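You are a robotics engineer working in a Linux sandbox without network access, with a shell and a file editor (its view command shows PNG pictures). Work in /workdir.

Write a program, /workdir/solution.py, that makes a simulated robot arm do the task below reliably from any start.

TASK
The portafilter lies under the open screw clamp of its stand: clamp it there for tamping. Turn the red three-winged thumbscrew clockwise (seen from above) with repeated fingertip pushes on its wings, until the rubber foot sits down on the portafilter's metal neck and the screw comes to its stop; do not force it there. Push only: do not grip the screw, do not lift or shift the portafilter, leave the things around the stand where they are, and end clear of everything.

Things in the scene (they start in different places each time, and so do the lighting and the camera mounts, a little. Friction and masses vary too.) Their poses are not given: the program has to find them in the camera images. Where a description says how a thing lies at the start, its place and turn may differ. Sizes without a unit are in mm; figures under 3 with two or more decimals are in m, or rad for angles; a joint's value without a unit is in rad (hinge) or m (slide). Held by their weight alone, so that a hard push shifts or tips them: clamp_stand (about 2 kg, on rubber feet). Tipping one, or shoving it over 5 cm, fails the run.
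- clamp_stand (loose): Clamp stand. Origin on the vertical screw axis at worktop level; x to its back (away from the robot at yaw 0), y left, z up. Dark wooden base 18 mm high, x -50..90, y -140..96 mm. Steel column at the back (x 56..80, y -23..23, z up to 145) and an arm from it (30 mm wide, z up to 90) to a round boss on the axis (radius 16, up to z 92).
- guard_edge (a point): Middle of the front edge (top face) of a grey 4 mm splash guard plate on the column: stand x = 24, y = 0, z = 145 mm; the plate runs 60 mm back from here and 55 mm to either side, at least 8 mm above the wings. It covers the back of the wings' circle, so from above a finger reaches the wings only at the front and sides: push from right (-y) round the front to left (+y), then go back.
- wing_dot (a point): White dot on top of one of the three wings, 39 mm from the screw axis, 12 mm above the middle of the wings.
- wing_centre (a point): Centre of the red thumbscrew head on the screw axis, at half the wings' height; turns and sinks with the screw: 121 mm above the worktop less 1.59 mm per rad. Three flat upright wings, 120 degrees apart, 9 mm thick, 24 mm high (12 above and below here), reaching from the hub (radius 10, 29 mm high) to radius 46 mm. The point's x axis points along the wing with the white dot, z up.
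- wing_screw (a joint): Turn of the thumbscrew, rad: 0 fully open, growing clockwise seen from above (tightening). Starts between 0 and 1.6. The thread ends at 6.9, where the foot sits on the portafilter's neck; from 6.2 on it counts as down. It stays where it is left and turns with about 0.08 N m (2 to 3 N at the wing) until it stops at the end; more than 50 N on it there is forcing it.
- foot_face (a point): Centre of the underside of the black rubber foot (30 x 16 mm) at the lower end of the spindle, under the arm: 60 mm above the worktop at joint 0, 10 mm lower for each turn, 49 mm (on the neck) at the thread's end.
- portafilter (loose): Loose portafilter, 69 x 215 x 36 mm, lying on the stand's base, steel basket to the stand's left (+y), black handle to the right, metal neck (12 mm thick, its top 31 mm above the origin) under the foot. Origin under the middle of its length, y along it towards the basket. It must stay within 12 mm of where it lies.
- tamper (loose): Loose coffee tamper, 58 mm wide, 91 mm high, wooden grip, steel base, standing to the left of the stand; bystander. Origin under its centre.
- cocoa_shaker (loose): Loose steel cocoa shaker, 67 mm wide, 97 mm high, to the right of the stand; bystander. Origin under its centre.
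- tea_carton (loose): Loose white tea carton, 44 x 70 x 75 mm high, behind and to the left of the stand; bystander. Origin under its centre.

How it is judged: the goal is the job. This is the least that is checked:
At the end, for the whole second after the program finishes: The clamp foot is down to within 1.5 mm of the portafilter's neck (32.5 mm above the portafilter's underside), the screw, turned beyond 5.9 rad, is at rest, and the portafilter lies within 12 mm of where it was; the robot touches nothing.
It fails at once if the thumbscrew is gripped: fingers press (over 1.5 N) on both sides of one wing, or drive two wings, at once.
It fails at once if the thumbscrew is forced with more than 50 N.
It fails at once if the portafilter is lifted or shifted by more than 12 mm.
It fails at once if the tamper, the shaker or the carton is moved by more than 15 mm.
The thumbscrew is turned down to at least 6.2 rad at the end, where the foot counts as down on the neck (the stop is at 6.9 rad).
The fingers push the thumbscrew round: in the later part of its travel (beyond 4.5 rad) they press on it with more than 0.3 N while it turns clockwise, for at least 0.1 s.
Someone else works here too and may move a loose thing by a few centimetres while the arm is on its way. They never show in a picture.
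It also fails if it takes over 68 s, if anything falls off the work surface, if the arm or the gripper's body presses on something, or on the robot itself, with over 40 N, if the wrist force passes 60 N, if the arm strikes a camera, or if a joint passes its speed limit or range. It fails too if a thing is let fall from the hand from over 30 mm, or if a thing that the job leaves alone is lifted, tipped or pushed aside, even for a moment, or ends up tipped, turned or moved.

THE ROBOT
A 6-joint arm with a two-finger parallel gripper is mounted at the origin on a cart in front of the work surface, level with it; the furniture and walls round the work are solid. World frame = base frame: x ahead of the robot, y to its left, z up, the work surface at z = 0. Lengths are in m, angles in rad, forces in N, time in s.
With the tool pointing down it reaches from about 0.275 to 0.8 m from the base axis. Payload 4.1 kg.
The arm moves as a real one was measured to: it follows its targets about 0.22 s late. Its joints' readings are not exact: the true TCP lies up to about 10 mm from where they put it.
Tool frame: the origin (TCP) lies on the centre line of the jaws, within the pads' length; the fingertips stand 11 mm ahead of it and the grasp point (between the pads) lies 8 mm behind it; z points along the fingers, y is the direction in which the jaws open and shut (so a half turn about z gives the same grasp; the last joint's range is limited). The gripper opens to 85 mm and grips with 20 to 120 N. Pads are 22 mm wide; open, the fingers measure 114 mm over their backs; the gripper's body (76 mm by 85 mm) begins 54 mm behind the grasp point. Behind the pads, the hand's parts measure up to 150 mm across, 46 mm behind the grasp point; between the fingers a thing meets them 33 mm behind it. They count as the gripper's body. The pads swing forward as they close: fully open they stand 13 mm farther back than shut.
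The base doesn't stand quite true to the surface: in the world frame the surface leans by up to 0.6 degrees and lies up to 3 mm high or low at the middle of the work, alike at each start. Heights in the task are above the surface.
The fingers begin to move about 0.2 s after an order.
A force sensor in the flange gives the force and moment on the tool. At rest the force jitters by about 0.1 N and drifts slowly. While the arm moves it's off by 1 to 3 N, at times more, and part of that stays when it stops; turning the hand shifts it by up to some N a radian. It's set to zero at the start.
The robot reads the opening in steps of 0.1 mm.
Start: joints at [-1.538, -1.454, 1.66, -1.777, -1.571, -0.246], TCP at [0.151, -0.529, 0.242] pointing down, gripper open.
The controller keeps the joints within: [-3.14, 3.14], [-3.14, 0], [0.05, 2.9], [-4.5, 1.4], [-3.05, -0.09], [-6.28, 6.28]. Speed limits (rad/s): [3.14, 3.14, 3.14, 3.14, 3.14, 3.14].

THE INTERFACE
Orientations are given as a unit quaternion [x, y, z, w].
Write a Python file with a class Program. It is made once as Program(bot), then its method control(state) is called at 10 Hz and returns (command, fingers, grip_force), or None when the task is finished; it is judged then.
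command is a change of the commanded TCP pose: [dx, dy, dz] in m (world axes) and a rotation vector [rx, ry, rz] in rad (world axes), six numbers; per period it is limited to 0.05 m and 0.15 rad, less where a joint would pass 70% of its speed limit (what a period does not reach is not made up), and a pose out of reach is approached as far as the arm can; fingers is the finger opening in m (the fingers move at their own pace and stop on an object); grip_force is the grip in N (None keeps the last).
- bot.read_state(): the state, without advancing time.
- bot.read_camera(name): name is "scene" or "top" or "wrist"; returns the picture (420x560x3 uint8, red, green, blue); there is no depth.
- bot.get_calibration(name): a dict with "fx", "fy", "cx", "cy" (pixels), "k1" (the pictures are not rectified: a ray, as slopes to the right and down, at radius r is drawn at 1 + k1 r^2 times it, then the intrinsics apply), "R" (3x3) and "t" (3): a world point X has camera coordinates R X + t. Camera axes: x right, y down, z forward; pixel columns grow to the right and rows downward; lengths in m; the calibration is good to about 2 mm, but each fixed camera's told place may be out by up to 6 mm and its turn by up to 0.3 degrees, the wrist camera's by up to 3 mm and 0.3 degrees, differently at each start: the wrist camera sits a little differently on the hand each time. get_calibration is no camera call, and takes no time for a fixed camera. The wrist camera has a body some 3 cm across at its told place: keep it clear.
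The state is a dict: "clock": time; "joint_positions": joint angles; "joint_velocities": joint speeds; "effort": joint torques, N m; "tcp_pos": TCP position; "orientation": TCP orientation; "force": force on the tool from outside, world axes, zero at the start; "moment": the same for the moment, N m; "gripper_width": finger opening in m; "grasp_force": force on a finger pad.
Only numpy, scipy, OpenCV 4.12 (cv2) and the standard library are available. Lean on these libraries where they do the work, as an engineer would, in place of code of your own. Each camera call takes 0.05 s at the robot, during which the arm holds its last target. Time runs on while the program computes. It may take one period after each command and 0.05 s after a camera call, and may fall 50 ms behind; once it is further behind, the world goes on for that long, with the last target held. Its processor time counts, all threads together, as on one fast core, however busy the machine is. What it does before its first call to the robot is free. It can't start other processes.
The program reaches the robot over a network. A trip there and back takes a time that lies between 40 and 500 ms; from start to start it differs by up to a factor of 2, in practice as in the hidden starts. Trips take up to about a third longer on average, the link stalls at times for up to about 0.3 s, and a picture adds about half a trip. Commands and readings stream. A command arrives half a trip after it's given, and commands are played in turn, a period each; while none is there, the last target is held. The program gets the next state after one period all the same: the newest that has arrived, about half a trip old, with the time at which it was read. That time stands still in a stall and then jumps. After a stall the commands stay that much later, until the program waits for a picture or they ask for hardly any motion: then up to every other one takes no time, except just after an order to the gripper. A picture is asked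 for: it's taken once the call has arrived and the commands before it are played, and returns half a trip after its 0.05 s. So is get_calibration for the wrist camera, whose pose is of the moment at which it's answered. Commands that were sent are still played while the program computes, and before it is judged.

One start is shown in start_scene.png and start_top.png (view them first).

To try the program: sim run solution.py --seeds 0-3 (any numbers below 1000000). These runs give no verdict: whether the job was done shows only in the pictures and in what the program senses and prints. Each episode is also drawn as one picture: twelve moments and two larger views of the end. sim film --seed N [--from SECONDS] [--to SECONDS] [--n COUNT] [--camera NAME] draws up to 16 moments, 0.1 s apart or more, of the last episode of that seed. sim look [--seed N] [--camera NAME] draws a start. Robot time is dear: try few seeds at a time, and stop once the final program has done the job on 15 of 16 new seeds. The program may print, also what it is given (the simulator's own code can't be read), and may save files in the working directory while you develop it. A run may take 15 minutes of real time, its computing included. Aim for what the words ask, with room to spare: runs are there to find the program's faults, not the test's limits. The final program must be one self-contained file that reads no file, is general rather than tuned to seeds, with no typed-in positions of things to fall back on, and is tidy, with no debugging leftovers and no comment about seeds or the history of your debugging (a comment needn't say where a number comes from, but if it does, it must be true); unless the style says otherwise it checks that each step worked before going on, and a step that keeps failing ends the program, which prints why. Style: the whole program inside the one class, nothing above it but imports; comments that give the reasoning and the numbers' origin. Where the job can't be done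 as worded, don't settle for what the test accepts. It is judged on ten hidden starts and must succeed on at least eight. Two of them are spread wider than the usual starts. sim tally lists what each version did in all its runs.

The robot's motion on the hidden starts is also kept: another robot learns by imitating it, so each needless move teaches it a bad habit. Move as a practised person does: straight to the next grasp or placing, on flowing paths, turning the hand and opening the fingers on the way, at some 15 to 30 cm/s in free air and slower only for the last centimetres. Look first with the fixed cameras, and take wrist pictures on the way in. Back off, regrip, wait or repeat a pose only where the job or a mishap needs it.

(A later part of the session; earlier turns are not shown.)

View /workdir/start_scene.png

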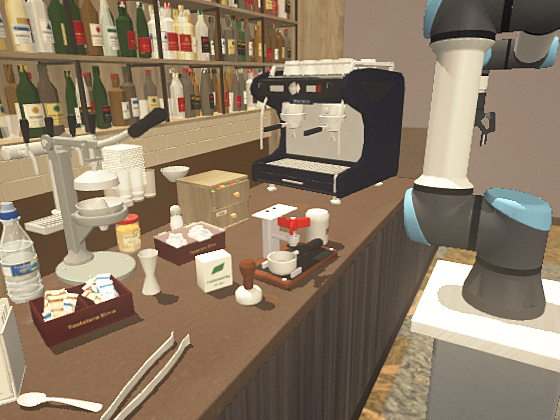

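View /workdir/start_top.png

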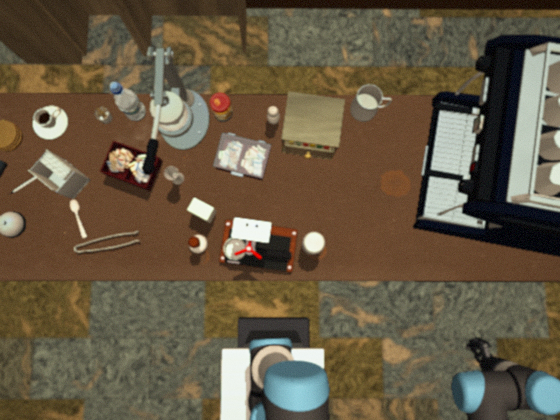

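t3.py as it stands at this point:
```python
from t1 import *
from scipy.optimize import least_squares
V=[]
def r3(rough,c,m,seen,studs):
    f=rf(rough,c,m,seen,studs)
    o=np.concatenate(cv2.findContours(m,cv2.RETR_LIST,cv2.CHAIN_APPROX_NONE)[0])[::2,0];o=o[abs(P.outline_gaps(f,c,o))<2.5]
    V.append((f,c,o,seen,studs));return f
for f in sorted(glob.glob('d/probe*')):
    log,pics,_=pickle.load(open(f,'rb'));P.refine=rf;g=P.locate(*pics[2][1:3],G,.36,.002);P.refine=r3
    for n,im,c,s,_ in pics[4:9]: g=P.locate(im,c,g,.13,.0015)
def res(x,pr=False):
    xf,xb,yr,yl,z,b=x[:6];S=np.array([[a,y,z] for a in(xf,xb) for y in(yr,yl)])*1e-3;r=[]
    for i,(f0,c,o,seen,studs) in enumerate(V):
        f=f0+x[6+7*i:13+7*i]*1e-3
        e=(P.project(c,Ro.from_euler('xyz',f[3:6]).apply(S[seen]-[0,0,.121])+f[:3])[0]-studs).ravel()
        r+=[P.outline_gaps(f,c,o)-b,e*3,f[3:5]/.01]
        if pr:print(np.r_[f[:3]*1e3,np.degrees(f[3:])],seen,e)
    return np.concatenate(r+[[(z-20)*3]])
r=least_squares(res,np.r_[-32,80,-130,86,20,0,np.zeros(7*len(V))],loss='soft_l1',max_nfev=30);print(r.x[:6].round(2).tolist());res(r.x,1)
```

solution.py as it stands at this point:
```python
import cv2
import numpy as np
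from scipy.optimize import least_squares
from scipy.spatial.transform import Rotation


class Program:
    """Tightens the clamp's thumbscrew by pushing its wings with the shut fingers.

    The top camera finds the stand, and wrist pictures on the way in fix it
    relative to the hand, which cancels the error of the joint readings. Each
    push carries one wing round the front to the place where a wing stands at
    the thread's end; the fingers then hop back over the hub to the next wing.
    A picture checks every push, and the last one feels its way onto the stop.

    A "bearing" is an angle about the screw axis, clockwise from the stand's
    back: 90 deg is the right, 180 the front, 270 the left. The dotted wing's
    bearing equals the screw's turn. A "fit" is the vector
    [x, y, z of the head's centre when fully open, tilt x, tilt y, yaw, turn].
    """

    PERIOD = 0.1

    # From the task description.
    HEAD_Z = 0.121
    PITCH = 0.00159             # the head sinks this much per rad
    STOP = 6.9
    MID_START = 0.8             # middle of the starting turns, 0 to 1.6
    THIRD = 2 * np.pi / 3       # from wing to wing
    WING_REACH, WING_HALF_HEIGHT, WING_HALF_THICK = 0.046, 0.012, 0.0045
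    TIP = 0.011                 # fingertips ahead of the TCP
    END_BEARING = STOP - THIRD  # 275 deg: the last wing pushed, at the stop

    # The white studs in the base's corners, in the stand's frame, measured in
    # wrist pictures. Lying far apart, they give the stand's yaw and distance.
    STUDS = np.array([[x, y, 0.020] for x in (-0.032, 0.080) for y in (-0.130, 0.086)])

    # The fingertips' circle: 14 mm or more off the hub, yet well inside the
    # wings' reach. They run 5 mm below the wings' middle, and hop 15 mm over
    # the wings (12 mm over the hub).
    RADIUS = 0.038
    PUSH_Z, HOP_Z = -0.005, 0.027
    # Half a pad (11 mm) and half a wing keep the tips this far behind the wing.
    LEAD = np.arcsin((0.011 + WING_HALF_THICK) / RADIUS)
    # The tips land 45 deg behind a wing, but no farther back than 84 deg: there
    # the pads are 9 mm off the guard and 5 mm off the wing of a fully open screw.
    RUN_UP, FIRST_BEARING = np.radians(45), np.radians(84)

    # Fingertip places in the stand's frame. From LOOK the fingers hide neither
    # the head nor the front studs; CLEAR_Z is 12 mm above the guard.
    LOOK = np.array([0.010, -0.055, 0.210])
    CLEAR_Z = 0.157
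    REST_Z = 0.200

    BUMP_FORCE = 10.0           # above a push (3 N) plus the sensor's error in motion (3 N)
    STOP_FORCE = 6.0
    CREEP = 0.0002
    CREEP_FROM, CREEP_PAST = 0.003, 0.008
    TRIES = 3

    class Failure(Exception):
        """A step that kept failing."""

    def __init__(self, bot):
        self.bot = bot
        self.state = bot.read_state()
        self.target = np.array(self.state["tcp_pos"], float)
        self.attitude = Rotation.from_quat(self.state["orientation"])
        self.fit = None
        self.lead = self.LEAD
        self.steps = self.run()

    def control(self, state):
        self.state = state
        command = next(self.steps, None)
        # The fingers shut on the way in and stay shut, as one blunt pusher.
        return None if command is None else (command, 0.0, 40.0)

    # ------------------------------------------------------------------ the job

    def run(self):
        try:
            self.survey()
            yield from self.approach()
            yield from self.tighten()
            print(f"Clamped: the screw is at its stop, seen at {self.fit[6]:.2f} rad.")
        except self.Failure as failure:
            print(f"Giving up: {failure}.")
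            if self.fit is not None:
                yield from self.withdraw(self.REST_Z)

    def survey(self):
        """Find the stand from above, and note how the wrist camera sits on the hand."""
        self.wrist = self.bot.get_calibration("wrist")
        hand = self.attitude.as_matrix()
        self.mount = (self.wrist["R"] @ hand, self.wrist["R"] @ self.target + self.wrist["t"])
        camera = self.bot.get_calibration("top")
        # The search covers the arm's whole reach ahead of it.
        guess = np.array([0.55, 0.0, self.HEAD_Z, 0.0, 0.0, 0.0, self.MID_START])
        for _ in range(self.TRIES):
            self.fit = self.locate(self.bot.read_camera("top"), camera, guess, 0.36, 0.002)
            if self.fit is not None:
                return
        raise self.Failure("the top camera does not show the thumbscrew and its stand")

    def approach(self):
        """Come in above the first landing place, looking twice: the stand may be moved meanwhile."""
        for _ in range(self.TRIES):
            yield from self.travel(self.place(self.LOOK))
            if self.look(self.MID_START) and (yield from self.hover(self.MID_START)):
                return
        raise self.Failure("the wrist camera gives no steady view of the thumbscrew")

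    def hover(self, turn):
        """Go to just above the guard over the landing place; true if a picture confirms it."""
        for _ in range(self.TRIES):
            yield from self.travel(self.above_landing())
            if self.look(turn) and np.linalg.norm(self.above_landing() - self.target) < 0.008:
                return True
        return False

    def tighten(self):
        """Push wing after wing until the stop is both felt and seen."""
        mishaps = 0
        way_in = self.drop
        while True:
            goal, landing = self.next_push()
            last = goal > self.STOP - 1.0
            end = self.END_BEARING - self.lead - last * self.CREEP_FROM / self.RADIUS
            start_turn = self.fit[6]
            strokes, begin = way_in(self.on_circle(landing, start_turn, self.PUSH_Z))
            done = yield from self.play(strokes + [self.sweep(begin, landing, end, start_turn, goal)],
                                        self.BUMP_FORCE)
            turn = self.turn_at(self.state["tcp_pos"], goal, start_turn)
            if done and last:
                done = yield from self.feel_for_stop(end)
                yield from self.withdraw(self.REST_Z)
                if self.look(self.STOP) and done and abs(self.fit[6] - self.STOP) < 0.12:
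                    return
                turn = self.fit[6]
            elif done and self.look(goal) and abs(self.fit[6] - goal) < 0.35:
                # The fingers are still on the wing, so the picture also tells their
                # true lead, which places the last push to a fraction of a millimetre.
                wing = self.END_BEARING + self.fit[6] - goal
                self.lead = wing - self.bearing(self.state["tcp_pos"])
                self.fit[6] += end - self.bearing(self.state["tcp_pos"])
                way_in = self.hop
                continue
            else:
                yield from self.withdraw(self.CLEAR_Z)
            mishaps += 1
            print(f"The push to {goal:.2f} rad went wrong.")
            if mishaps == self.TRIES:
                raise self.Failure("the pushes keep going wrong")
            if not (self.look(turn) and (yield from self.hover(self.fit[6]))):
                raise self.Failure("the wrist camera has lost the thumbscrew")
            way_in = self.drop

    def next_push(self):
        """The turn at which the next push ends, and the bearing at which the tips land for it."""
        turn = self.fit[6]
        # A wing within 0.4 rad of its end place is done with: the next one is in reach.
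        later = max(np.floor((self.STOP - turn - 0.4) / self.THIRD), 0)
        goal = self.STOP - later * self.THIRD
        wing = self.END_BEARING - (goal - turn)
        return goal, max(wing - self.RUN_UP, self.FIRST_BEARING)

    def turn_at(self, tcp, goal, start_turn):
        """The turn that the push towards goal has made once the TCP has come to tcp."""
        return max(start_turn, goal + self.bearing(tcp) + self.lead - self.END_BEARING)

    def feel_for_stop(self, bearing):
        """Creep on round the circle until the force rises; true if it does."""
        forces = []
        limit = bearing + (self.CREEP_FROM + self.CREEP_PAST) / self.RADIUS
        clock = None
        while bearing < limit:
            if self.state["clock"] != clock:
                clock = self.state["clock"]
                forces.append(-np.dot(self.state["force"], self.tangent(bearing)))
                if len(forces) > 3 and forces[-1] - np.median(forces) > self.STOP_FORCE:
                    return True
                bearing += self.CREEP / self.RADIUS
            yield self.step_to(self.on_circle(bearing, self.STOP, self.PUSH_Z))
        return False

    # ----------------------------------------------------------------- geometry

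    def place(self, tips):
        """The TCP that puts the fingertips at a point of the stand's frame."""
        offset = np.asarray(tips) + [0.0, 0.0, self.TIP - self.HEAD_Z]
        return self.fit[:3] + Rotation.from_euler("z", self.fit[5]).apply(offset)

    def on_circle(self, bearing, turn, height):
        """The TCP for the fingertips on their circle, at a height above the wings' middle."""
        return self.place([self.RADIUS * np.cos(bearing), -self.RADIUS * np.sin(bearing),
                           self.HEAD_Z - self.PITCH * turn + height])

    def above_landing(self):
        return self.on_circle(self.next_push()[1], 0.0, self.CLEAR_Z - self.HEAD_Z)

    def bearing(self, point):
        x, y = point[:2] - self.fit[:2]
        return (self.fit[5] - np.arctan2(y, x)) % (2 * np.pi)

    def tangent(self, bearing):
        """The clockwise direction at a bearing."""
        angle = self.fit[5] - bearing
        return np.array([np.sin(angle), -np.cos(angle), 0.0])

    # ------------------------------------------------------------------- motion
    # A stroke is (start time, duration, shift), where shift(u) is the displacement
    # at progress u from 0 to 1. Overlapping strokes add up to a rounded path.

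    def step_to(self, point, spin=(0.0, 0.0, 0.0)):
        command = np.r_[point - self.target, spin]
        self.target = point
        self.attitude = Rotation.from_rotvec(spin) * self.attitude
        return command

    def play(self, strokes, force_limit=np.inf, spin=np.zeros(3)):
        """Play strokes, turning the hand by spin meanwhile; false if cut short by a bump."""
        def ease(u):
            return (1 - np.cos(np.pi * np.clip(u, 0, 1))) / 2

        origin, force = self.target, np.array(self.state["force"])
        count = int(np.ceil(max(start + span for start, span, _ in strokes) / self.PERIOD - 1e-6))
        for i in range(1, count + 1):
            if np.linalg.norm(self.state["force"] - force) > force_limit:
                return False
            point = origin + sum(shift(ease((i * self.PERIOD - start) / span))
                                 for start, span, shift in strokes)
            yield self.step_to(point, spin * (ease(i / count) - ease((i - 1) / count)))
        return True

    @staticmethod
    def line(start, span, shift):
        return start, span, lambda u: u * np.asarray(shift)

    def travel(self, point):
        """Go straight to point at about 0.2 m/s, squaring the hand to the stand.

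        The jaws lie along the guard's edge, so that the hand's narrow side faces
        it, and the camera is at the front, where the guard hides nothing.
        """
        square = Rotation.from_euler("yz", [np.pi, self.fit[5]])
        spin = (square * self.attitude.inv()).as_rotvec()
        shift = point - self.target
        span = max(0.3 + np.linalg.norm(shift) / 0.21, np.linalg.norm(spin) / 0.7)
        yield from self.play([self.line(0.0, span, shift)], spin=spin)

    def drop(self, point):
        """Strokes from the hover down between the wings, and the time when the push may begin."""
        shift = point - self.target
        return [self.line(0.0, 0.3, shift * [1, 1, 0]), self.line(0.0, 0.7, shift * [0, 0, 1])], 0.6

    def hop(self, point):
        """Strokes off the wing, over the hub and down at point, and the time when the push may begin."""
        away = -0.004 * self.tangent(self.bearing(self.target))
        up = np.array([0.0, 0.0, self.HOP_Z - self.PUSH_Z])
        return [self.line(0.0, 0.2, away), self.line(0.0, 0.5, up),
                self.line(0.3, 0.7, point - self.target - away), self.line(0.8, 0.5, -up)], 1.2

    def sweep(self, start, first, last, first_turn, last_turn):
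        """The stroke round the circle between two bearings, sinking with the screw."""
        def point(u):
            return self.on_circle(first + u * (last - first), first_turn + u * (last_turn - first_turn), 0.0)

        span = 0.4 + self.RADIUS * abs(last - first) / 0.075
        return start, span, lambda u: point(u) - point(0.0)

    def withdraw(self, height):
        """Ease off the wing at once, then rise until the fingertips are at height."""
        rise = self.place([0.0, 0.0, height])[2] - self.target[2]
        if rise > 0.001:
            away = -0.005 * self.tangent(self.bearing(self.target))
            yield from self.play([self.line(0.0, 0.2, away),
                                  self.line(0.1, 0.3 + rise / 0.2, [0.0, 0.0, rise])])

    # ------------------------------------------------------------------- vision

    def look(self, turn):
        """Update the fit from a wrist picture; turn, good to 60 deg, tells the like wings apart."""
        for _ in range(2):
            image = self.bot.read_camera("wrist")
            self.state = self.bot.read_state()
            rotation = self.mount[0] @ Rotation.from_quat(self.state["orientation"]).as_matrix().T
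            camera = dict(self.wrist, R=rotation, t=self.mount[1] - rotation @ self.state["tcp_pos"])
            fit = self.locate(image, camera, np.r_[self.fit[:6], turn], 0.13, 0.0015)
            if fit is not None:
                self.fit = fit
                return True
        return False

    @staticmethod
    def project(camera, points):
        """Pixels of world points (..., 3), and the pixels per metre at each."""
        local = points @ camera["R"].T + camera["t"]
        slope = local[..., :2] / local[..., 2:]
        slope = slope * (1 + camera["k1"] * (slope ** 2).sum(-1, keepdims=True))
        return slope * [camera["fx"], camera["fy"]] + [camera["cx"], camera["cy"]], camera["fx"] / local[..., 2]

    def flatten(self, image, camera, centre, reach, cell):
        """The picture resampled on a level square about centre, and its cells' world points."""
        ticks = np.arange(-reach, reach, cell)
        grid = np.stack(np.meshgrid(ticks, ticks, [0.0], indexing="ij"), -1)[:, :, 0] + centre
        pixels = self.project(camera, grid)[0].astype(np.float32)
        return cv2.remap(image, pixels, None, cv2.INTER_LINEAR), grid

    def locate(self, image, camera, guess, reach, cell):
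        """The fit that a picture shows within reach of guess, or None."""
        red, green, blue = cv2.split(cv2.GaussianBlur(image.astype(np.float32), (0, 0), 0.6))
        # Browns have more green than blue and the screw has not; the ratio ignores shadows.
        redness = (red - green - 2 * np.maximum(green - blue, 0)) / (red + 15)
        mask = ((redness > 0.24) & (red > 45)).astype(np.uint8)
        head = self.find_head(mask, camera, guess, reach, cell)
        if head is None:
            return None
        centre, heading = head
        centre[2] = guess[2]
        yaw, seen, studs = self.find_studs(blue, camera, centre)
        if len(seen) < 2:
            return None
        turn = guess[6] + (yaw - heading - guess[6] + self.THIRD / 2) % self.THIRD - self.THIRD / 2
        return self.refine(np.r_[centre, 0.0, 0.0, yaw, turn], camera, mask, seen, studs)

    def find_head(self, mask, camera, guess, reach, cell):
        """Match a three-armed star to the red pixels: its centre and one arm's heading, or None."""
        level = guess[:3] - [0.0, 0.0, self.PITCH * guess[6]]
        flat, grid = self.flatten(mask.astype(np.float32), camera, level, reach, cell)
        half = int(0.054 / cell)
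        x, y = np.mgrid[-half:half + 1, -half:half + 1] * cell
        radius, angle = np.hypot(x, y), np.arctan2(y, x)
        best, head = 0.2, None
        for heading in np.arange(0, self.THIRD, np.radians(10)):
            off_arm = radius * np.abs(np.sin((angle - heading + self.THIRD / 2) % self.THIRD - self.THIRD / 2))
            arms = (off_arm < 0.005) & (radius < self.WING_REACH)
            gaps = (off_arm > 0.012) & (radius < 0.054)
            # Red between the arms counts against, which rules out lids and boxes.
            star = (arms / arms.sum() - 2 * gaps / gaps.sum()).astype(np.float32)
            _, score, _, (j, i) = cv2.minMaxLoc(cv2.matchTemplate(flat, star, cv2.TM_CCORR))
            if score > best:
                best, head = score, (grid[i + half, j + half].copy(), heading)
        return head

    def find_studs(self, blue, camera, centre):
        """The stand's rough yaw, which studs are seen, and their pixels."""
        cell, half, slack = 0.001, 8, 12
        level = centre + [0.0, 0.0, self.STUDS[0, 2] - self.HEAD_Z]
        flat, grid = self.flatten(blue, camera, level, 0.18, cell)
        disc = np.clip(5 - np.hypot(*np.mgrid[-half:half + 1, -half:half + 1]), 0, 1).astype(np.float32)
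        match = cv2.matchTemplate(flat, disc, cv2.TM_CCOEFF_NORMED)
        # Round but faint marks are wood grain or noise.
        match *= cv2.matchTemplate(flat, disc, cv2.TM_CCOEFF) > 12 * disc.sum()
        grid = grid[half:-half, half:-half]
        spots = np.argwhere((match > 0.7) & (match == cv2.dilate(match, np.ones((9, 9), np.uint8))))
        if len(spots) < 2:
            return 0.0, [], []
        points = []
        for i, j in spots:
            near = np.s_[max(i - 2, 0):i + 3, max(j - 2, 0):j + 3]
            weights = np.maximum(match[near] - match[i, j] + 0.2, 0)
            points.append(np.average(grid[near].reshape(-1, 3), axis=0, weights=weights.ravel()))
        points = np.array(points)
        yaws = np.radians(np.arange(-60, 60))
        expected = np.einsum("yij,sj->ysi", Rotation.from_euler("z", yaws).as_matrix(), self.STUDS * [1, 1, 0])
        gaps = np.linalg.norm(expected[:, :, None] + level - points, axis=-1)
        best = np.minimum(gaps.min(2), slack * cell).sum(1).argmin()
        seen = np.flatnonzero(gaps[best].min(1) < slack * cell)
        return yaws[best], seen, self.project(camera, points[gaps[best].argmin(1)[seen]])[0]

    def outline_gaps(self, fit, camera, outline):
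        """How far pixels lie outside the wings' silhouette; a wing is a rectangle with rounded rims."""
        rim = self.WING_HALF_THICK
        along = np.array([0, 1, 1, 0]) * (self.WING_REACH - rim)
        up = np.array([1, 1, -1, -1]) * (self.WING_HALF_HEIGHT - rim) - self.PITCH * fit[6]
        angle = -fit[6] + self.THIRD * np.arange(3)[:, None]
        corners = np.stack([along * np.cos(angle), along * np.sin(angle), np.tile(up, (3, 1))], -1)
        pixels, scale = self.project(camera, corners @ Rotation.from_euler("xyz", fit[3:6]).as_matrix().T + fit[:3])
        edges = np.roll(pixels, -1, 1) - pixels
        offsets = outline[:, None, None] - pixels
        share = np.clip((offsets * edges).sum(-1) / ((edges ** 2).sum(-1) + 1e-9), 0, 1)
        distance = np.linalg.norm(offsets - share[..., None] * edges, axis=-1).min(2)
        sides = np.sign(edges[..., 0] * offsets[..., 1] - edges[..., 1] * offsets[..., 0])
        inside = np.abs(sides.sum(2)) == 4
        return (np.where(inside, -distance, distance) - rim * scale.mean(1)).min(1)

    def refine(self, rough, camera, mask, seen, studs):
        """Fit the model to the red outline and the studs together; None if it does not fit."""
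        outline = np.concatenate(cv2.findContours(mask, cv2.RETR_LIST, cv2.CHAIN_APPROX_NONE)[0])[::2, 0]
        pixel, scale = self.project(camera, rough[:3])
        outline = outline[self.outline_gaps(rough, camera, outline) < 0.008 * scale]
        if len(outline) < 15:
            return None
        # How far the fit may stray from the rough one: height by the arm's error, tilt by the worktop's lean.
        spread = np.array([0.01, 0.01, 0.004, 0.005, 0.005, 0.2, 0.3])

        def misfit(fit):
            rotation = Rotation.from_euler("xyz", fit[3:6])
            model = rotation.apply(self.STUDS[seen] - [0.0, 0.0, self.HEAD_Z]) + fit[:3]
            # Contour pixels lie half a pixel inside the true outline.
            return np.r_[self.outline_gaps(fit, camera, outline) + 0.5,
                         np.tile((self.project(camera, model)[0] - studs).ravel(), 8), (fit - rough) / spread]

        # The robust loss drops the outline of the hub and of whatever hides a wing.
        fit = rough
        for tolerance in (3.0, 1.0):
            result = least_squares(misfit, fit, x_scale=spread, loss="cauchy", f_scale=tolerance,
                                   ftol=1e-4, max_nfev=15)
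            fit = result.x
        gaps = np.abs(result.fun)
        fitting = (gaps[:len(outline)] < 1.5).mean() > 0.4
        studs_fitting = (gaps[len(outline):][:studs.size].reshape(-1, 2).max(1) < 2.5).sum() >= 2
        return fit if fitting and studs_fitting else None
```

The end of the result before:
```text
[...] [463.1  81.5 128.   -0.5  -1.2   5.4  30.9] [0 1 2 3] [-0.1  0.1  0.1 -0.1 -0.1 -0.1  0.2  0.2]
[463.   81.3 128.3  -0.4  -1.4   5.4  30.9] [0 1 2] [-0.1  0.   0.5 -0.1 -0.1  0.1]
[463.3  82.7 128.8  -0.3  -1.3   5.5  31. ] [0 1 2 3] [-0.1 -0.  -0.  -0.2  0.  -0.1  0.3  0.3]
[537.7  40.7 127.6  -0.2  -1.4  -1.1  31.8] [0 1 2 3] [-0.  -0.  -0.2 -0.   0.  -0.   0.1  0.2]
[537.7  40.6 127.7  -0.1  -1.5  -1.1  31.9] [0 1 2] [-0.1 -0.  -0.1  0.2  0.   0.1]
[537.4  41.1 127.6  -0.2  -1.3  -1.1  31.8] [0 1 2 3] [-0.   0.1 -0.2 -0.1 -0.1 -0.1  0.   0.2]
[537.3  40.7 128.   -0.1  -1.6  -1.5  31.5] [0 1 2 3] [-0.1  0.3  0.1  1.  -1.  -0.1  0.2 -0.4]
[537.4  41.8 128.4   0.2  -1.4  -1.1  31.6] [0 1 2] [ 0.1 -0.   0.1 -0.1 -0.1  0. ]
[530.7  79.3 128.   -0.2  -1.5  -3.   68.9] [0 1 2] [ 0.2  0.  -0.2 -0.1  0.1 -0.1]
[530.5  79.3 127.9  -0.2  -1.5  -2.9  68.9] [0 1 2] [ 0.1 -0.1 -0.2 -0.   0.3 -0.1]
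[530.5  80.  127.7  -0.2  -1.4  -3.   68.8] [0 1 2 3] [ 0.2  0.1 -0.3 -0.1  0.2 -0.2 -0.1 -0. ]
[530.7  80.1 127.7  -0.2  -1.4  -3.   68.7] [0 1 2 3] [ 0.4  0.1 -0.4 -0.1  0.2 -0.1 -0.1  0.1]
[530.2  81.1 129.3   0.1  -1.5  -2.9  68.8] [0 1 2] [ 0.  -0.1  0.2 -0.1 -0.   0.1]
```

```bash
cd /workdir; cat >> t3.py <<'E'
print('tied')
def res(x,pr=False):
    xf,xb,yr,yl,z,b,reach,hh=x[:8];S=np.array([[a,y,z] for a in(xf,xb) for y in(yr,yl)])*1e-3;r=[]
    P.WING_REACH=reach*1e-3;P.WING_HALF_HEIGHT=hh*1e-3
    for i,(f0,c,o,seen,studs) in enumerate(V):
        k=i//5;q=x[8+10*k:18+10*k]*1e-3;f=V[5*k][0]+q[:7];D=Ro.from_rotvec(q[7:]).as_matrix();c=dict(c,R=D@c['R'],t=D@c['t'])
        e=(P.project(c,Ro.from_euler('xyz',f[3:6]).apply(S[seen]-[0,0,.121])+f[:3])[0]-studs).ravel()
        r+=[P.outline_gaps(f,c,o)-b,e*3,f[3:5]/.01,q[7:]/.01]
        if pr:print(np.r_[f[:3]*1e3,np.degrees(f[3:]),np.degrees(q[7:])],seen,e)
    return np.concatenate(r)
r=least_squares(res,np.r_[-32,80,-130,86,20,0,46,12,np.zeros(30)],loss='soft_l1',max_nfev=30);print(r.x[:8].round(2).tolist());res(r.x,1)
E
OMP_NUM_THREADS=1 python3 t3.py | sed -n '/tied/,$p'
```

```text
tied
[-35.46, 76.06, -130.86, 85.86, 17.12, -0.09, 46.47, 11.89]
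[465.4  83.3 126.5  -0.1  -1.4   5.   30.9   0.2  -0.4  -0.5] [0 1 2 3] [-0.1 -0.1  0.3 -0.2 -0.  -0.   0.3  0.1]
[465.4  83.3 126.5  -0.1  -1.4   5.   30.9   0.2  -0.4  -0.5] [0 1 2] [-0.3  0.1  0.4 -0.  -0.3  0.3]
[465.4  83.3 126.5  -0.1  -1.4   5.   30.9   0.2  -0.4  -0.5] [0 1 2 3] [0.1 0.2 0.1 0.1 0.1 0.1 0.  0.2]
[465.4  83.3 126.5  -0.1  -1.4   5.   30.9   0.2  -0.4  -0.5] [0 1 2] [ 0.5 -0.   0.2 -0.1  0.4 -0.3]
[465.4  83.3 126.5  -0.1  -1.4   5.   30.9   0.2  -0.4  -0.5] [0 1 2 3] [-0.2  0.1 -0.7  0.  -0.2 -0.1 -0.6 -0.1]
[539.3  41.4 126.1  -0.1  -1.4  -1.4  31.7   0.2  -0.   -0.2] [0 1 2 3] [-0.3 -0.4  0.2 -0.2 -0.2 -0.1  0.1  0.3]
[539.3  41.4 126.1  -0.1  -1.4  -1.4  31.7   0.2  -0.   -0.2] [0 1 2] [-0.6 -0.1 -0.   0.4 -0.5  0.3]
[539.3  41.4 126.1  -0.1  -1.4  -1.4  31.7   0.2  -0.   -0.2] [0 1 2 3] [ 0.   0.   0.1  0.1 -0.1  0.   0.   0.5]
[539.3  41.4 126.1  -0.1  -1.4  -1.4  31.7   0.2  -0.   -0.2] [0 1 2 3] [ 0.4  0.7  0.3 -0.1  0.2 -0.2  0.6 -1.8]
[539.3  41.4 126.1  -0.1  -1.4  -1.4  31.7   0.2  -0.   -0.2] [0 1 2] [-0.1  0.  -0.6 -0.  -0.3  0. ]
[532.2  81.1 126.4   0.1  -1.4  -3.3  68.8   0.1  -0.3  -0.4] [0 1 2] [-0.  -0.2 -0.1 -0.3 -0.  -0.1]
[532.2  81.1 126.4   0.1  -1.4  -3.3  68.8   0.1  -0.3  -0.4] [0 1 2] [-0.2  0.2 -0.2  0.6 -0.1  0.4]
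[532.2  81.1 126.4   0.1  -1.4  -3.3  68.8   0.1  -0.3  -0.4] [0 1 2 3] [ 0.2  0.  -0.1 -0.   0.2 -0.1 -0.1  0.1]
[532.2  81.1 126.4   0.1  -1.4  -3.3  68.8   0.1  -0.3  -0.4] [0 1 2 3] [ 0.8 -0.3 -0.1 -0.3  0.5 -0.4  0.1 -0.1]
[532.2  81.1 126.4   0.1  -1.4  -3.3  68.8   0.1  -0.3  -0.4] [0 1 2] [ 0.2  0.  -0.6  0.1  0.1 -0.1]
```

```bash
cd /workdir; python3 - <<'E'
s=open('solution.py').read()
def rep(a,b):
    global s
    assert s.count(a)==1,a
    s=s.replace(a,b)
rep("[[x, y, 0.020] for x in (-0.032, 0.080) for y in (-0.130, 0.086)]","[[x, y, 0.019] for x in (-0.0355, 0.076) for y in (-0.1305, 0.0855)]")
rep("""            self.fit = self.locate(self.bot.read_camera("top"), camera, guess, 0.36, 0.002)
            if self.fit is not None:
                return
""","""            found = self.detect(self.bot.read_camera("top"), camera, guess, 0.36, 0.002)
            if found:
                self.fit = found[0]
                return
""")
rep("""            image = self.bot.read_camera("wrist")
            self.state = self.bot.read_state()
            rotation = self.mount[0] @ Rotation.from_quat(self.state["orientation"]).as_matrix().T
            camera = dict(self.wrist, R=rotation, t=self.mount[1] - rotation @ self.state["tcp_pos"])
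            fit = self.locate(image, camera, np.r_[self.fit[:6], turn], 0.13, 0.0015)
            if fit is not None:
                self.fit = fit
                return True
""","""            before = self.state
            image = self.bot.read_camera("wrist")
            after = self.state = self.bot.read_state()
            # The arm is still settling, and the picture is a little older than the state after it.
            back = min(self.PICTURE_AGE / max(after["clock"] - before["clock"], 1e-3), 1.0)
            tcp = (1 - back) * after["tcp_pos"] + back * before["tcp_pos"]
            hand = Rotation.from_quat([after["orientation"], before["orientation"]]).mean([1 - back, back])
            rotation = self.mount[0] @ hand.as_matrix().T
            camera = dict(self.wrist, R=rotation, t=self.mount[1] - rotation @ tcp)
            found = self.detect(image, camera, np.r_[self.fit[:6], turn], 0.13, 0.0015)
            fit = self.refine(camera, *found) if found else None
            if fit is not None:
                self.fit, self.seen_from = fit, tcp
                return True
""")
rep("    TRIES = 3\n","    PICTURE_AGE = 0.06\n    TRIES = 3\n")
rep("""def locate(self, image, camera, guess, reach, cell):
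        \"\"\"The fit that a picture shows within reach of guess, or None.""","""def detect(self, image, camera, guess, reach, cell):
        \"\"\"The rough fit within reach of guess, the red mask and the studs seen; or None.""")
rep("return self.refine(np.r_[centre, 0.0, 0.0, yaw, turn], camera, mask, seen, studs)","return np.r_[centre, 0.0, 0.0, yaw, turn], mask, seen, studs")
rep("def refine(self, rough, camera,","def refine(self, camera, rough,")
rep("[0.01, 0.01, 0.004, 0.005, 0.005, 0.2, 0.3]","[0.02, 0.02, 0.01, 0.03, 0.03, 0.2, 0.3]")
rep("""            # Contour pixels lie half a pixel inside the true outline.
""","")
rep("camera, outline) + 0.5,","camera, outline),")
rep("""wing - self.bearing(self.state["tcp_pos"])
                self.fit[6] += end - self.bearing(self.state["tcp_pos"])""","""wing - self.bearing(self.seen_from)
                self.fit[6] += end - self.bearing(self.seen_from)""")
rep("        self.fit = None\n","        self.fit = None\n        self.seen_from = None\n")
open('solution.py','w').write(s)
E
cat > mkdev.py <<'E'
import sys
s=open('solution.py').read().replace('class Program:','class Base:')
s+='''
import pickle,time
class Program(Base):
    def __init__(s,bot):
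        s.log=[];s.pics=[];s.ev=[];super().__init__(bot)
    def detect(s,im,c,g,*a):
        r=super().detect(im,c,g,*a);s.pics.append((im,c,g,a,s.state['clock']))
        if r is None or a[0]>.2: print('det',None if r is None else (np.r_[r[0][:3]*1e3,np.degrees(r[0][3:])].round(1).tolist(),r[2]))
        return r
    def refine(s,c,*a):
        f=super().refine(c,*a);print('%.1f'%s.state['clock'],None if f is None else np.r_[f[:3]*1e3,np.degrees(f[3:])].round(1).tolist(),a[2],'lead %.1f'%np.degrees(s.lead));return f
    def feel_for_stop(s,b):
        i=len(s.log);r=yield from super().feel_for_stop(b);s.ev.append((i,len(s.log)))
        print('stop',r,'crept %.1f mm'%((s.bearing(s.target)-b)*38),'n',len(s.log)-i);return r
    def control(s,st):
        c=super().control(st);s.log.append((st,s.target.copy(),s.fit))
        if c is None: pickle.dump((s.log,s.pics,s.ev),open('d/run_%d.pk'%time.time_ns(),'wb'))
        return c
'''
open('dev.py','w').write(s)
E
cat > tr.py <<'E'
import pickle,glob,sys,numpy as np
from solution import Program
P=Program.__new__(Program);np.set_printoptions(precision=1,suppress=True,linewidth=150)
for f in sorted(glob.glob('d/run*'))[-int(sys.argv[1]):]:
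    log,pics,ev=pickle.load(open(f,'rb'));P.fit=log[-1][2];print(f,ev)
    if len(sys.argv)>2:
      f0=log[40][0]['force']
      for i,(st,t,fit) in enumerate(log):
        if i<36: continue
        p=st['tcp_pos'];b=P.bearing(p)
        print(i,'%.2f cmd %.1f z %.1f | b %.1f r %.1f z %.1f | Ft %.1f'%(st['clock'],np.degrees(P.bearing(t)),(t[2]-P.fit[2]+.11)*1e3,np.degrees(b),np.hypot(*(p-P.fit[:3])[:2])*1e3,(p[2]-P.fit[2]+.11)*1e3,-(st['force']-f0)@P.tangent(b)),st['force']-f0)
    else:
      for a,b in ev: print(np.array([-(st['force']-log[a][0]['force'])@P.tangent(4.4) for st,_,_ in log[a-3:b+7]]))
E
python3 mkdev.py; sim run dev.py --seeds 0; python3 tr.py 1 1
```

```text
seed 0: ran (17.22 s, 0.6 s of it while the program computed)
  peaks (forces smoothed over 0.04 s; joint_speed as a share of its limit): {'wrist_N': 12.93, 'joint_speed': 0.48}
  printed:
    det ([460.0, 80.0, 121.0, 0.0, 0.0, 5.0, 35.0], array([0, 1, 2, 3]))
    3.9 [464.7, 82.8, 124.4, -0.9, -1.0, 5.2, 30.9] [0 1 2 3] lead 24.1
    4.8 [464.0, 82.9, 124.2, -0.8, -0.9, 5.3, 31.0] [0 1 2 3] lead 24.1
    7.3 [464.2, 82.6, 126.9, -0.3, -1.3, 5.4, 151.5] [0 1 2] lead 24.1
    10.4 [457.4, 76.4, 126.2, 2.4, -5.4, 5.5, 267.2] [0 1 2] lead 26.9
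    stop True crept 2.4 mm n 12
    15.8 [464.6, 82.0, 128.2, -0.3, -0.9, 5.5, 395.6] [0 1 2 3] lead 12.9
    Clamped: the screw is at its stop, seen at 6.90 rad.
seed 0 drawn, picture: /workdir/pics/film_12_0.png
1 run
d/run_1799215199207768467.pk [(122, 134)]
36 4.20 cmd 94.5 z 175.7 | b 85.4 r 56.9 z 202.5 | Ft -0.1 [ 0.  -0.6  0.3]
37 4.31 cmd 100.6 z 163.1 | b 86.0 r 55.7 z 200.0 | Ft 0.4 [ 0.6 -0.9 -0.5]
38 4.41 cmd 105.3 z 154.9 | b 87.7 r 52.9 z 193.7 | Ft -0.5 [-0.6  0.2  0.4]
39 4.51 cmd 106.3 z 153.2 | b 90.9 r 48.8 z 183.9 | Ft 0.5 [ 0.6 -0.9 -0.1]
40 4.61 cmd 106.6 z 151.2 | b 95.4 r 44.3 z 172.9 | Ft 0.0 [0. 0. 0.]
41 4.99 cmd 107.1 z 145.3 | b 105.7 r 37.6 z 154.2 | Ft 0.4 [ 0.3 -0.7 -0.3]
42 5.09 cmd 107.4 z 136.9 | b 106.0 r 37.4 z 153.4 | Ft 0.1 [-0.1 -0.6 -0.3]
43 5.19 cmd 107.4 z 127.5 | b 106.3 r 37.3 z 151.8 | Ft -0.2 [-0.5 -1.8  0.6]
44 5.29 cmd 107.4 z 119.1 | b 106.6 r 37.3 z 148.2 | Ft 0.7 [ 0.5 -0.9  0.2]
45 5.39 cmd 107.4 z 113.3 | b 106.8 r 37.3 z 142.3 | Ft -0.1 [-0.1  0.2 -0.1]
46 5.49 cmd 108.7 z 111.2 | b 107.0 r 37.3 z 134.7 | Ft 0.2 [ 0.  -1.2  0.7]
47 5.59 cmd 112.5 z 111.1 | b 107.1 r 37.3 z 126.7 | Ft -1.1 [-1.1  0.   0.5]
48 5.69 cmd 118.6 z 110.9 | b 107.3 r 37.3 z 119.8 | Ft 0.4 [ 0.3 -0.8  0.5]
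49 5.79 cmd 126.9 z 110.7 | b 108.3 r 37.3 z 115.3 | Ft 0.7 [ 0.5 -0.9  0.1]
50 5.89 cmd 137.1 z 110.5 | b 110.6 r 37.3 z 112.9 | Ft 1.0 [ 0.7 -1.1  0.2]
51 5.99 cmd 148.7 z 110.2 | b 114.9 r 37.3 z 111.7 | Ft 1.1 [1.2 0.1 0.1]
52 6.09 cmd 161.3 z 109.9 | b 121.3 r 37.1 z 111.2 | Ft 0.9 [ 1.  -0.  -1.1]
53 6.19 cmd 174.5 z 109.6 | b 129.1 r 36.9 z 111.0 | Ft 5.0 [ 4.2 -2.7 -0.1]
54 6.29 cmd 187.9 z 109.3 | b 139.2 r 36.7 z 110.7 | Ft 4.2 [ 2.9 -3.1  0.4]
55 6.39 cmd 200.9 z 109.0 | b 150.7 r 36.6 z 110.4 | Ft 5.0 [ 3.3 -3.8 -0.5]
56 6.49 cmd 213.1 z 108.7 | b 163.0 r 36.5 z 110.2 | Ft 5.0 [ 1.9 -4.6 -1.2]
57 6.59 cmd 224.2 z 108.4 | b 176.0 r 36.6 z 109.7 | Ft 5.0 [ 1.1 -4.9 -1. ]
58 6.69 cmd 233.7 z 108.2 | b 189.1 r 36.7 z 109.4 | Ft 3.8 [ 2.1 -3.9 -0.1]
59 6.79 cmd 241.4 z 108.0 | b 201.7 r 37.0 z 109.0 | Ft 4.4 [-0.8 -4.4 -0.6]
60 6.89 cmd 247.0 z 107.8 | b 213.4 r 37.2 z 108.7 | Ft 4.2 [-0.9 -4.3  0.9]
61 6.99 cmd 250.2 z 107.8 | b 223.9 r 37.6 z 108.4 | Ft 3.7 [-1.3 -3.7 -0.5]
62 7.09 cmd 251.1 z 107.7 | b 233.0 r 37.9 z 108.2 | Ft 3.4 [-2.4 -2.4  0. ]
63 7.19 cmd 248.2 z 110.8 | b 240.1 r 38.2 z 108.0 | Ft 2.6 [-1.7 -2.2  0. ]
64 7.50 cmd 245.2 z 118.8 | b 249.7 r 38.8 z 107.7 | Ft 3.4 [-2.2 -3.2  0.1]
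65 7.61 cmd 245.2 z 128.7 | b 250.0 r 38.9 z 107.9 | Ft 2.3 [-1.5 -2.2 -1.8]
66 7.71 cmd 243.0 z 136.8 | b 249.2 r 39.0 z 109.7 | Ft -0.3 [ 0.2  0.2 -1.3]
67 7.81 cmd 234.1 z 140.2 | b 247.4 r 39.1 z 114.4 | Ft -0.6 [ 0.7 -0.1 -1.5]
68 7.91 cmd 207.8 z 140.7 | b 246.2 r 38.9 z 121.6 | Ft -0.7 [ 0.2  1.1 -0.2]
69 8.01 cmd 155.7 z 141.3 | b 244.4 r 36.9 z 129.2 | Ft 0.5 [-0.4 -0.2 -0.6]
70 8.11 cmd 126.3 z 141.8 | b 239.8 r 31.8 z 134.9 | Ft -0.3 [0.  0.4 0.3]
71 8.21 cmd 116.6 z 139.1 | b 228.0 r 23.7 z 138.2 | Ft 0.4 [-1.7  1.   0.7]
72 8.31 cmd 114.1 z 131.2 | b 197.4 r 16.4 z 139.9 | Ft 0.4 [-0.5 -0.3 -0.1]
73 8.41 cmd 114.1 z 121.3 | b 151.3 r 17.5 z 140.7 | Ft 0.2 [-0.1 -0.4  0.3]
74 8.51 cmd 114.1 z 113.3 | b 127.5 r 25.0 z 139.6 | Ft -0.7 [0.  1.4 0. ]
75 8.61 cmd 115.4 z 110.2 | b 118.9 r 31.4 z 135.2 | Ft 0.7 [ 0.  -1.8 -0.8]
76 8.71 cmd 119.3 z 110.2 | b 115.8 r 34.9 z 128.2 | Ft 0.6 [ 0.1 -1.3  1.1]
77 8.81 cmd 125.7 z 110.0 | b 114.9 r 36.5 z 120.8 | Ft 0.4 [ 0.4 -0.3 -0.7]
78 8.91 cmd 134.2 z 109.8 | b 115.3 r 37.2 z 115.4 | Ft 0.6 [ 0.2 -1.1 -0.1]
79 9.01 cmd 144.5 z 109.6 | b 117.6 r 37.4 z 112.4 | Ft 0.4 [ 0.  -1.   0.5]
80 9.11 cmd 156.2 z 109.3 | b 121.9 r 37.5 z 111.0 | Ft 0.4 [-0.2 -1.2 -0.4]
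81 9.21 cmd 168.9 z 109.0 | b 128.4 r 37.4 z 110.3 | Ft 0.9 [-0.1 -1.8 -0.7]
82 9.31 cmd 182.0 z 108.6 | b 136.4 r 37.1 z 110.1 | Ft 4.7 [ 3.7 -3.  -0.5]
83 9.41 cmd 195.1 z 108.3 | b 146.6 r 36.8 z 109.8 | Ft 3.9 [ 2.4 -3.   0.8]
84 9.45 cmd 207.6 z 108.0 | b 151.3 r 36.8 z 109.7 | Ft 4.8 [ 3.5 -3.4  0.1]
85 9.61 cmd 219.1 z 107.7 | b 170.5 r 36.5 z 109.1 | Ft 6.1 [ 3.3 -5.4  0.8]
86 9.71 cmd 229.1 z 107.5 | b 183.3 r 36.5 z 108.7 | Ft 4.9 [ 0.5 -4.9 -1.1]
87 9.81 cmd 237.4 z 107.3 | b 196.0 r 36.7 z 108.4 | Ft 4.5 [ 0.2 -4.6 -0.1]
88 9.91 cmd 243.4 z 107.1 | b 208.1 r 36.8 z 108.1 | Ft 3.7 [-0.9 -3.6 -0.3]
89 10.01 cmd 247.1 z 107.1 | b 219.0 r 37.1 z 107.8 | Ft 4.0 [-2.3 -3.3 -1.8]
90 10.11 cmd 248.3 z 107.0 | b 228.5 r 37.4 z 107.5 | Ft 3.3 [-1.4 -3.2 -0.1]
91 10.21 cmd 245.5 z 110.1 | b 236.2 r 37.8 z 107.3 | Ft 3.7 [-2.6 -2.8 -1. ]
92 10.54 cmd 242.7 z 118.1 | b 247.0 r 38.5 z 106.9 | Ft 3.5 [-2.5 -2.8  0.3]
93 10.63 cmd 242.7 z 128.0 | b 247.3 r 38.6 z 107.1 | Ft 3.0 [-1.9 -2.9 -1. ]
94 10.74 cmd 240.3 z 136.0 | b 246.4 r 38.9 z 109.0 | Ft 0.2 [ 0.3 -0.8 -0.4]
95 10.84 cmd 230.4 z 139.0 | b 244.8 r 39.3 z 113.7 | Ft 0.6 [-0.2 -0.8 -1.4]
96 10.94 cmd 197.6 z 138.9 | b 243.6 r 39.2 z 120.9 | Ft 0.1 [ 0.4 -0.7 -1.7]
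97 11.04 cmd 139.3 z 138.9 | b 241.8 r 37.1 z 128.4 | Ft -0.1 [ 0.4 -0.4 -0.1]
98 11.14 cmd 115.1 z 138.8 | b 236.8 r 31.3 z 133.9 | Ft 0.9 [-1.5  0.5  0.2]
99 11.24 cmd 107.5 z 135.7 | b 223.1 r 22.2 z 136.7 | Ft -0.3 [-0.6  0.9 -0.4]
100 11.34 cmd 105.6 z 127.7 | b 184.1 r 15.1 z 138.0 | Ft -0.7 [-0.8  0.7 -0.7]
101 11.44 cmd 105.6 z 117.8 | b 135.1 r 19.5 z 138.3 | Ft 0.8 [-0.1 -1.4 -1.9]
102 11.54 cmd 105.6 z 109.8 | b 115.8 r 29.4 z 136.7 | Ft 0.9 [ 0.5 -1.3 -0.9]
103 11.64 cmd 106.6 z 106.7 | b 109.2 r 37.1 z 131.9 | Ft 0.2 [-0.1 -1.3  2. ]
104 11.74 cmd 109.6 z 106.6 | b 106.9 r 41.1 z 124.8 | Ft 1.1 [ 0.6 -2.4  0.3]
105 11.84 cmd 114.4 z 106.5 | b 106.1 r 43.0 z 117.3 | Ft 0.1 [-0.2 -1.4 -0.2]
106 11.94 cmd 120.9 z 106.3 | b 106.5 r 43.8 z 111.8 | Ft 1.3 [ 1.3 -0.4 -0.4]
107 12.04 cmd 128.8 z 106.1 | b 108.3 r 44.3 z 108.9 | Ft 0.3 [ 0.2 -0.8 -0.6]
108 12.14 cmd 137.9 z 105.9 | b 111.6 r 44.8 z 107.5 | Ft 1.2 [ 1.  -0.8 -0.5]
109 12.24 cmd 148.0 z 105.6 | b 116.6 r 45.1 z 106.8 | Ft 0.5 [ 0.6  0.  -0.2]
110 12.34 cmd 158.7 z 105.3 | b 123.1 r 45.5 z 106.5 | Ft 0.4 [ 0.5 -0.   0.3]
111 12.44 cmd 169.9 z 104.9 | b 131.0 r 45.8 z 106.2 | Ft -0.1 [-0.1  0.  -0. ]
112 12.54 cmd 181.3 z 104.6 | b 139.7 r 45.7 z 106.0 | Ft 3.0 [ 3.2 -1.1  0.1]
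113 12.64 cmd 192.6 z 104.3 | b 149.6 r 45.5 z 105.7 | Ft 2.6 [ 2.  -1.8  0.2]
114 12.74 cmd 203.7 z 104.0 | b 160.0 r 44.9 z 105.5 | Ft 4.2 [ 2.5 -3.4  0.2]
115 12.84 cmd 214.1 z 103.8 | b 170.9 r 44.2 z 105.1 | Ft 3.9 [ 1.1 -3.7 -0.1]
116 12.94 cmd 223.5 z 103.5 | b 181.9 r 43.1 z 104.7 | Ft 4.5 [ 1.2 -4.4 -0.5]
117 13.04 cmd 231.5 z 103.3 | b 192.9 r 41.8 z 104.4 | Ft 4.1 [ 1.  -4.3  0.1]
118 13.14 cmd 237.8 z 103.2 | b 203.5 r 40.5 z 104.1 | Ft 4.5 [ 0.1 -4.7 -0.2]
119 13.24 cmd 242.1 z 103.1 | b 213.5 r 39.2 z 103.8 | Ft 4.2 [-1.3 -4.1 -1.1]
120 13.34 cmd 244.0 z 103.0 | b 222.5 r 38.0 z 103.6 | Ft 3.9 [-1.7 -3.6 -0.2]
121 13.44 cmd 244.1 z 103.0 | b 230.1 r 37.1 z 103.3 | Ft 3.4 [-2.7 -2.1 -0.2]
122 13.54 cmd 244.4 z 103.0 | b 236.1 r 36.5 z 103.1 | Ft 2.9 [-2.1 -1.9 -0.7]
123 13.64 cmd 244.7 z 103.0 | b 240.0 r 36.1 z 103.1 | Ft 4.0 [-2.3 -3.7 -0.9]
124 13.74 cmd 245.0 z 103.0 | b 242.1 r 35.9 z 103.0 | Ft 4.1 [-2.4 -3.9  0.1]
125 13.84 cmd 245.4 z 103.0 | b 243.1 r 35.8 z 102.9 | Ft 4.3 [-2.7 -3.7  0.1]
126 13.94 cmd 245.7 z 103.0 | b 243.8 r 35.7 z 102.9 | Ft 4.6 [-3.3 -3.5  0.2]
127 14.04 cmd 246.0 z 103.0 | b 244.2 r 35.7 z 102.9 | Ft 4.3 [-3.1 -3.1  0.1]
128 14.14 cmd 246.3 z 103.0 | b 244.6 r 35.6 z 102.9 | Ft 4.2 [-3.1 -3.1 -0.2]
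129 14.24 cmd 246.6 z 103.0 | b 244.9 r 35.6 z 102.9 | Ft 5.0 [-3.8 -3.4  0.5]
130 14.34 cmd 246.9 z 103.0 | b 245.1 r 35.5 z 102.9 | Ft 6.4 [-5.1 -3.9  1. ]
131 14.44 cmd 247.2 z 103.0 | b 245.3 r 35.5 z 102.8 | Ft 7.5 [-6.1 -4.3  1.5]
132 14.54 cmd 247.6 z 103.0 | b 245.4 r 35.5 z 102.8 | Ft 8.9 [-7.5 -4.9  2.3]
133 14.64 cmd 247.9 z 103.0 | b 245.6 r 35.5 z 102.8 | Ft 10.3 [-8.8 -5.4  2.6]
134 14.74 cmd 244.0 z 103.0 | b 245.8 r 35.4 z 102.8 | Ft 11.5 [-10.   -5.5   3.2]
135 14.84 cmd 240.3 z 106.9 | b 246.0 r 35.4 z 102.7 | Ft 12.8 [-11.3  -5.9   4. ]
136 14.94 cmd 240.3 z 117.8 | b 245.9 r 35.4 z 102.7 | Ft 12.1 [-10.6  -5.9   4. ]
137 15.04 cmd 240.3 z 134.0 | b 244.7 r 35.6 z 103.1 | Ft 3.9 [-2.9 -2.8 -1.9]
138 15.14 cmd 240.3 z 152.9 | b 243.0 r 36.2 z 105.6 | Ft 1.3 [-1.4 -0.3 -1.1]
139 15.24 cmd 240.3 z 171.4 | b 241.5 r 36.5 z 112.1 | Ft -0.7 [ 0.7  0.2 -2. ]
140 15.34 cmd 240.3 z 186.6 | b 241.0 r 36.6 z 123.4 | Ft 1.0 [-0.8 -0.7 -2.7]
141 15.44 cmd 240.3 z 195.8 | b 241.1 r 36.5 z 138.6 | Ft -0.1 [ 0.5 -0.5 -0.5]
142 15.54 cmd 240.3 z 198.0 | b 241.2 r 36.4 z 155.4 | Ft 1.2 [-0.4 -1.5 -0.9]
143 15.64 cmd 240.3 z 198.0 | b 241.2 r 36.4 z 171.4 | Ft -1.1 [ 2.1 -1.1 -1. ]
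```

```bash
cd /workdir; cat > t4.py <<'E'
import pickle,glob,sys,cv2,numpy as np
from solution import Program
P=Program.__new__(Program)
rows=[]
for f in sorted(glob.glob('d/run*'))[-int(sys.argv[1]):]:
    log,pics,ev=pickle.load(open(f,'rb'));r=[]
    for im,c,g,a,t in pics[2:6]:
        d=P.detect(im,c,g,*a);o=im[:,:,::-1].copy()
        if d:
            fit=P.refine(c,*d);print(np.r_[d[0][:3]*1e3,np.degrees(d[0][3:])].round(1),None if fit is None else np.r_[fit[:3]*1e3,np.degrees(fit[3:])].round(1))
            for u in d[3]:cv2.circle(o,tuple(u.round().astype(int)),10,(255,255,0))
            if fit is not None:
                Y,X=np.mgrid[:420,:560];o[abs(P.outline_gaps(fit,c,np.c_[X.ravel(),Y.ravel()]).reshape(420,560))<.5]=(0,255,0)
        r.append(o)
    rows.append(np.hstack(r+[0*o]*(4-len(r))))
cv2.imwrite('a.png',np.vstack(rows))
E
python3 t4.py 1
```

View /workdir/a.png

View /workdir/pics/film_12_0.png

```text
[463.7  80.3 124.4   0.    0.    6.   36. ] [464.   82.9 124.2  -0.8  -0.9   5.3  31. ]
[461.5  80.4 124.2   0.    0.    7.  157. ] [ 4.642e+02  8.260e+01  1.269e+02 -3.000e-01 -1.300e+00  5.400e+00
  1.515e+02]
[460.2  78.6 126.9   0.    0.    8.  278. ] [457.4  76.4 126.2   2.4  -5.4   5.5 267.2]
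[463.9  81.4 126.2   0.    0.    6.  396. ] [ 4.646e+02  8.200e+01  1.282e+02 -3.000e-01 -9.000e-01  5.500e+00
  3.956e+02]
```

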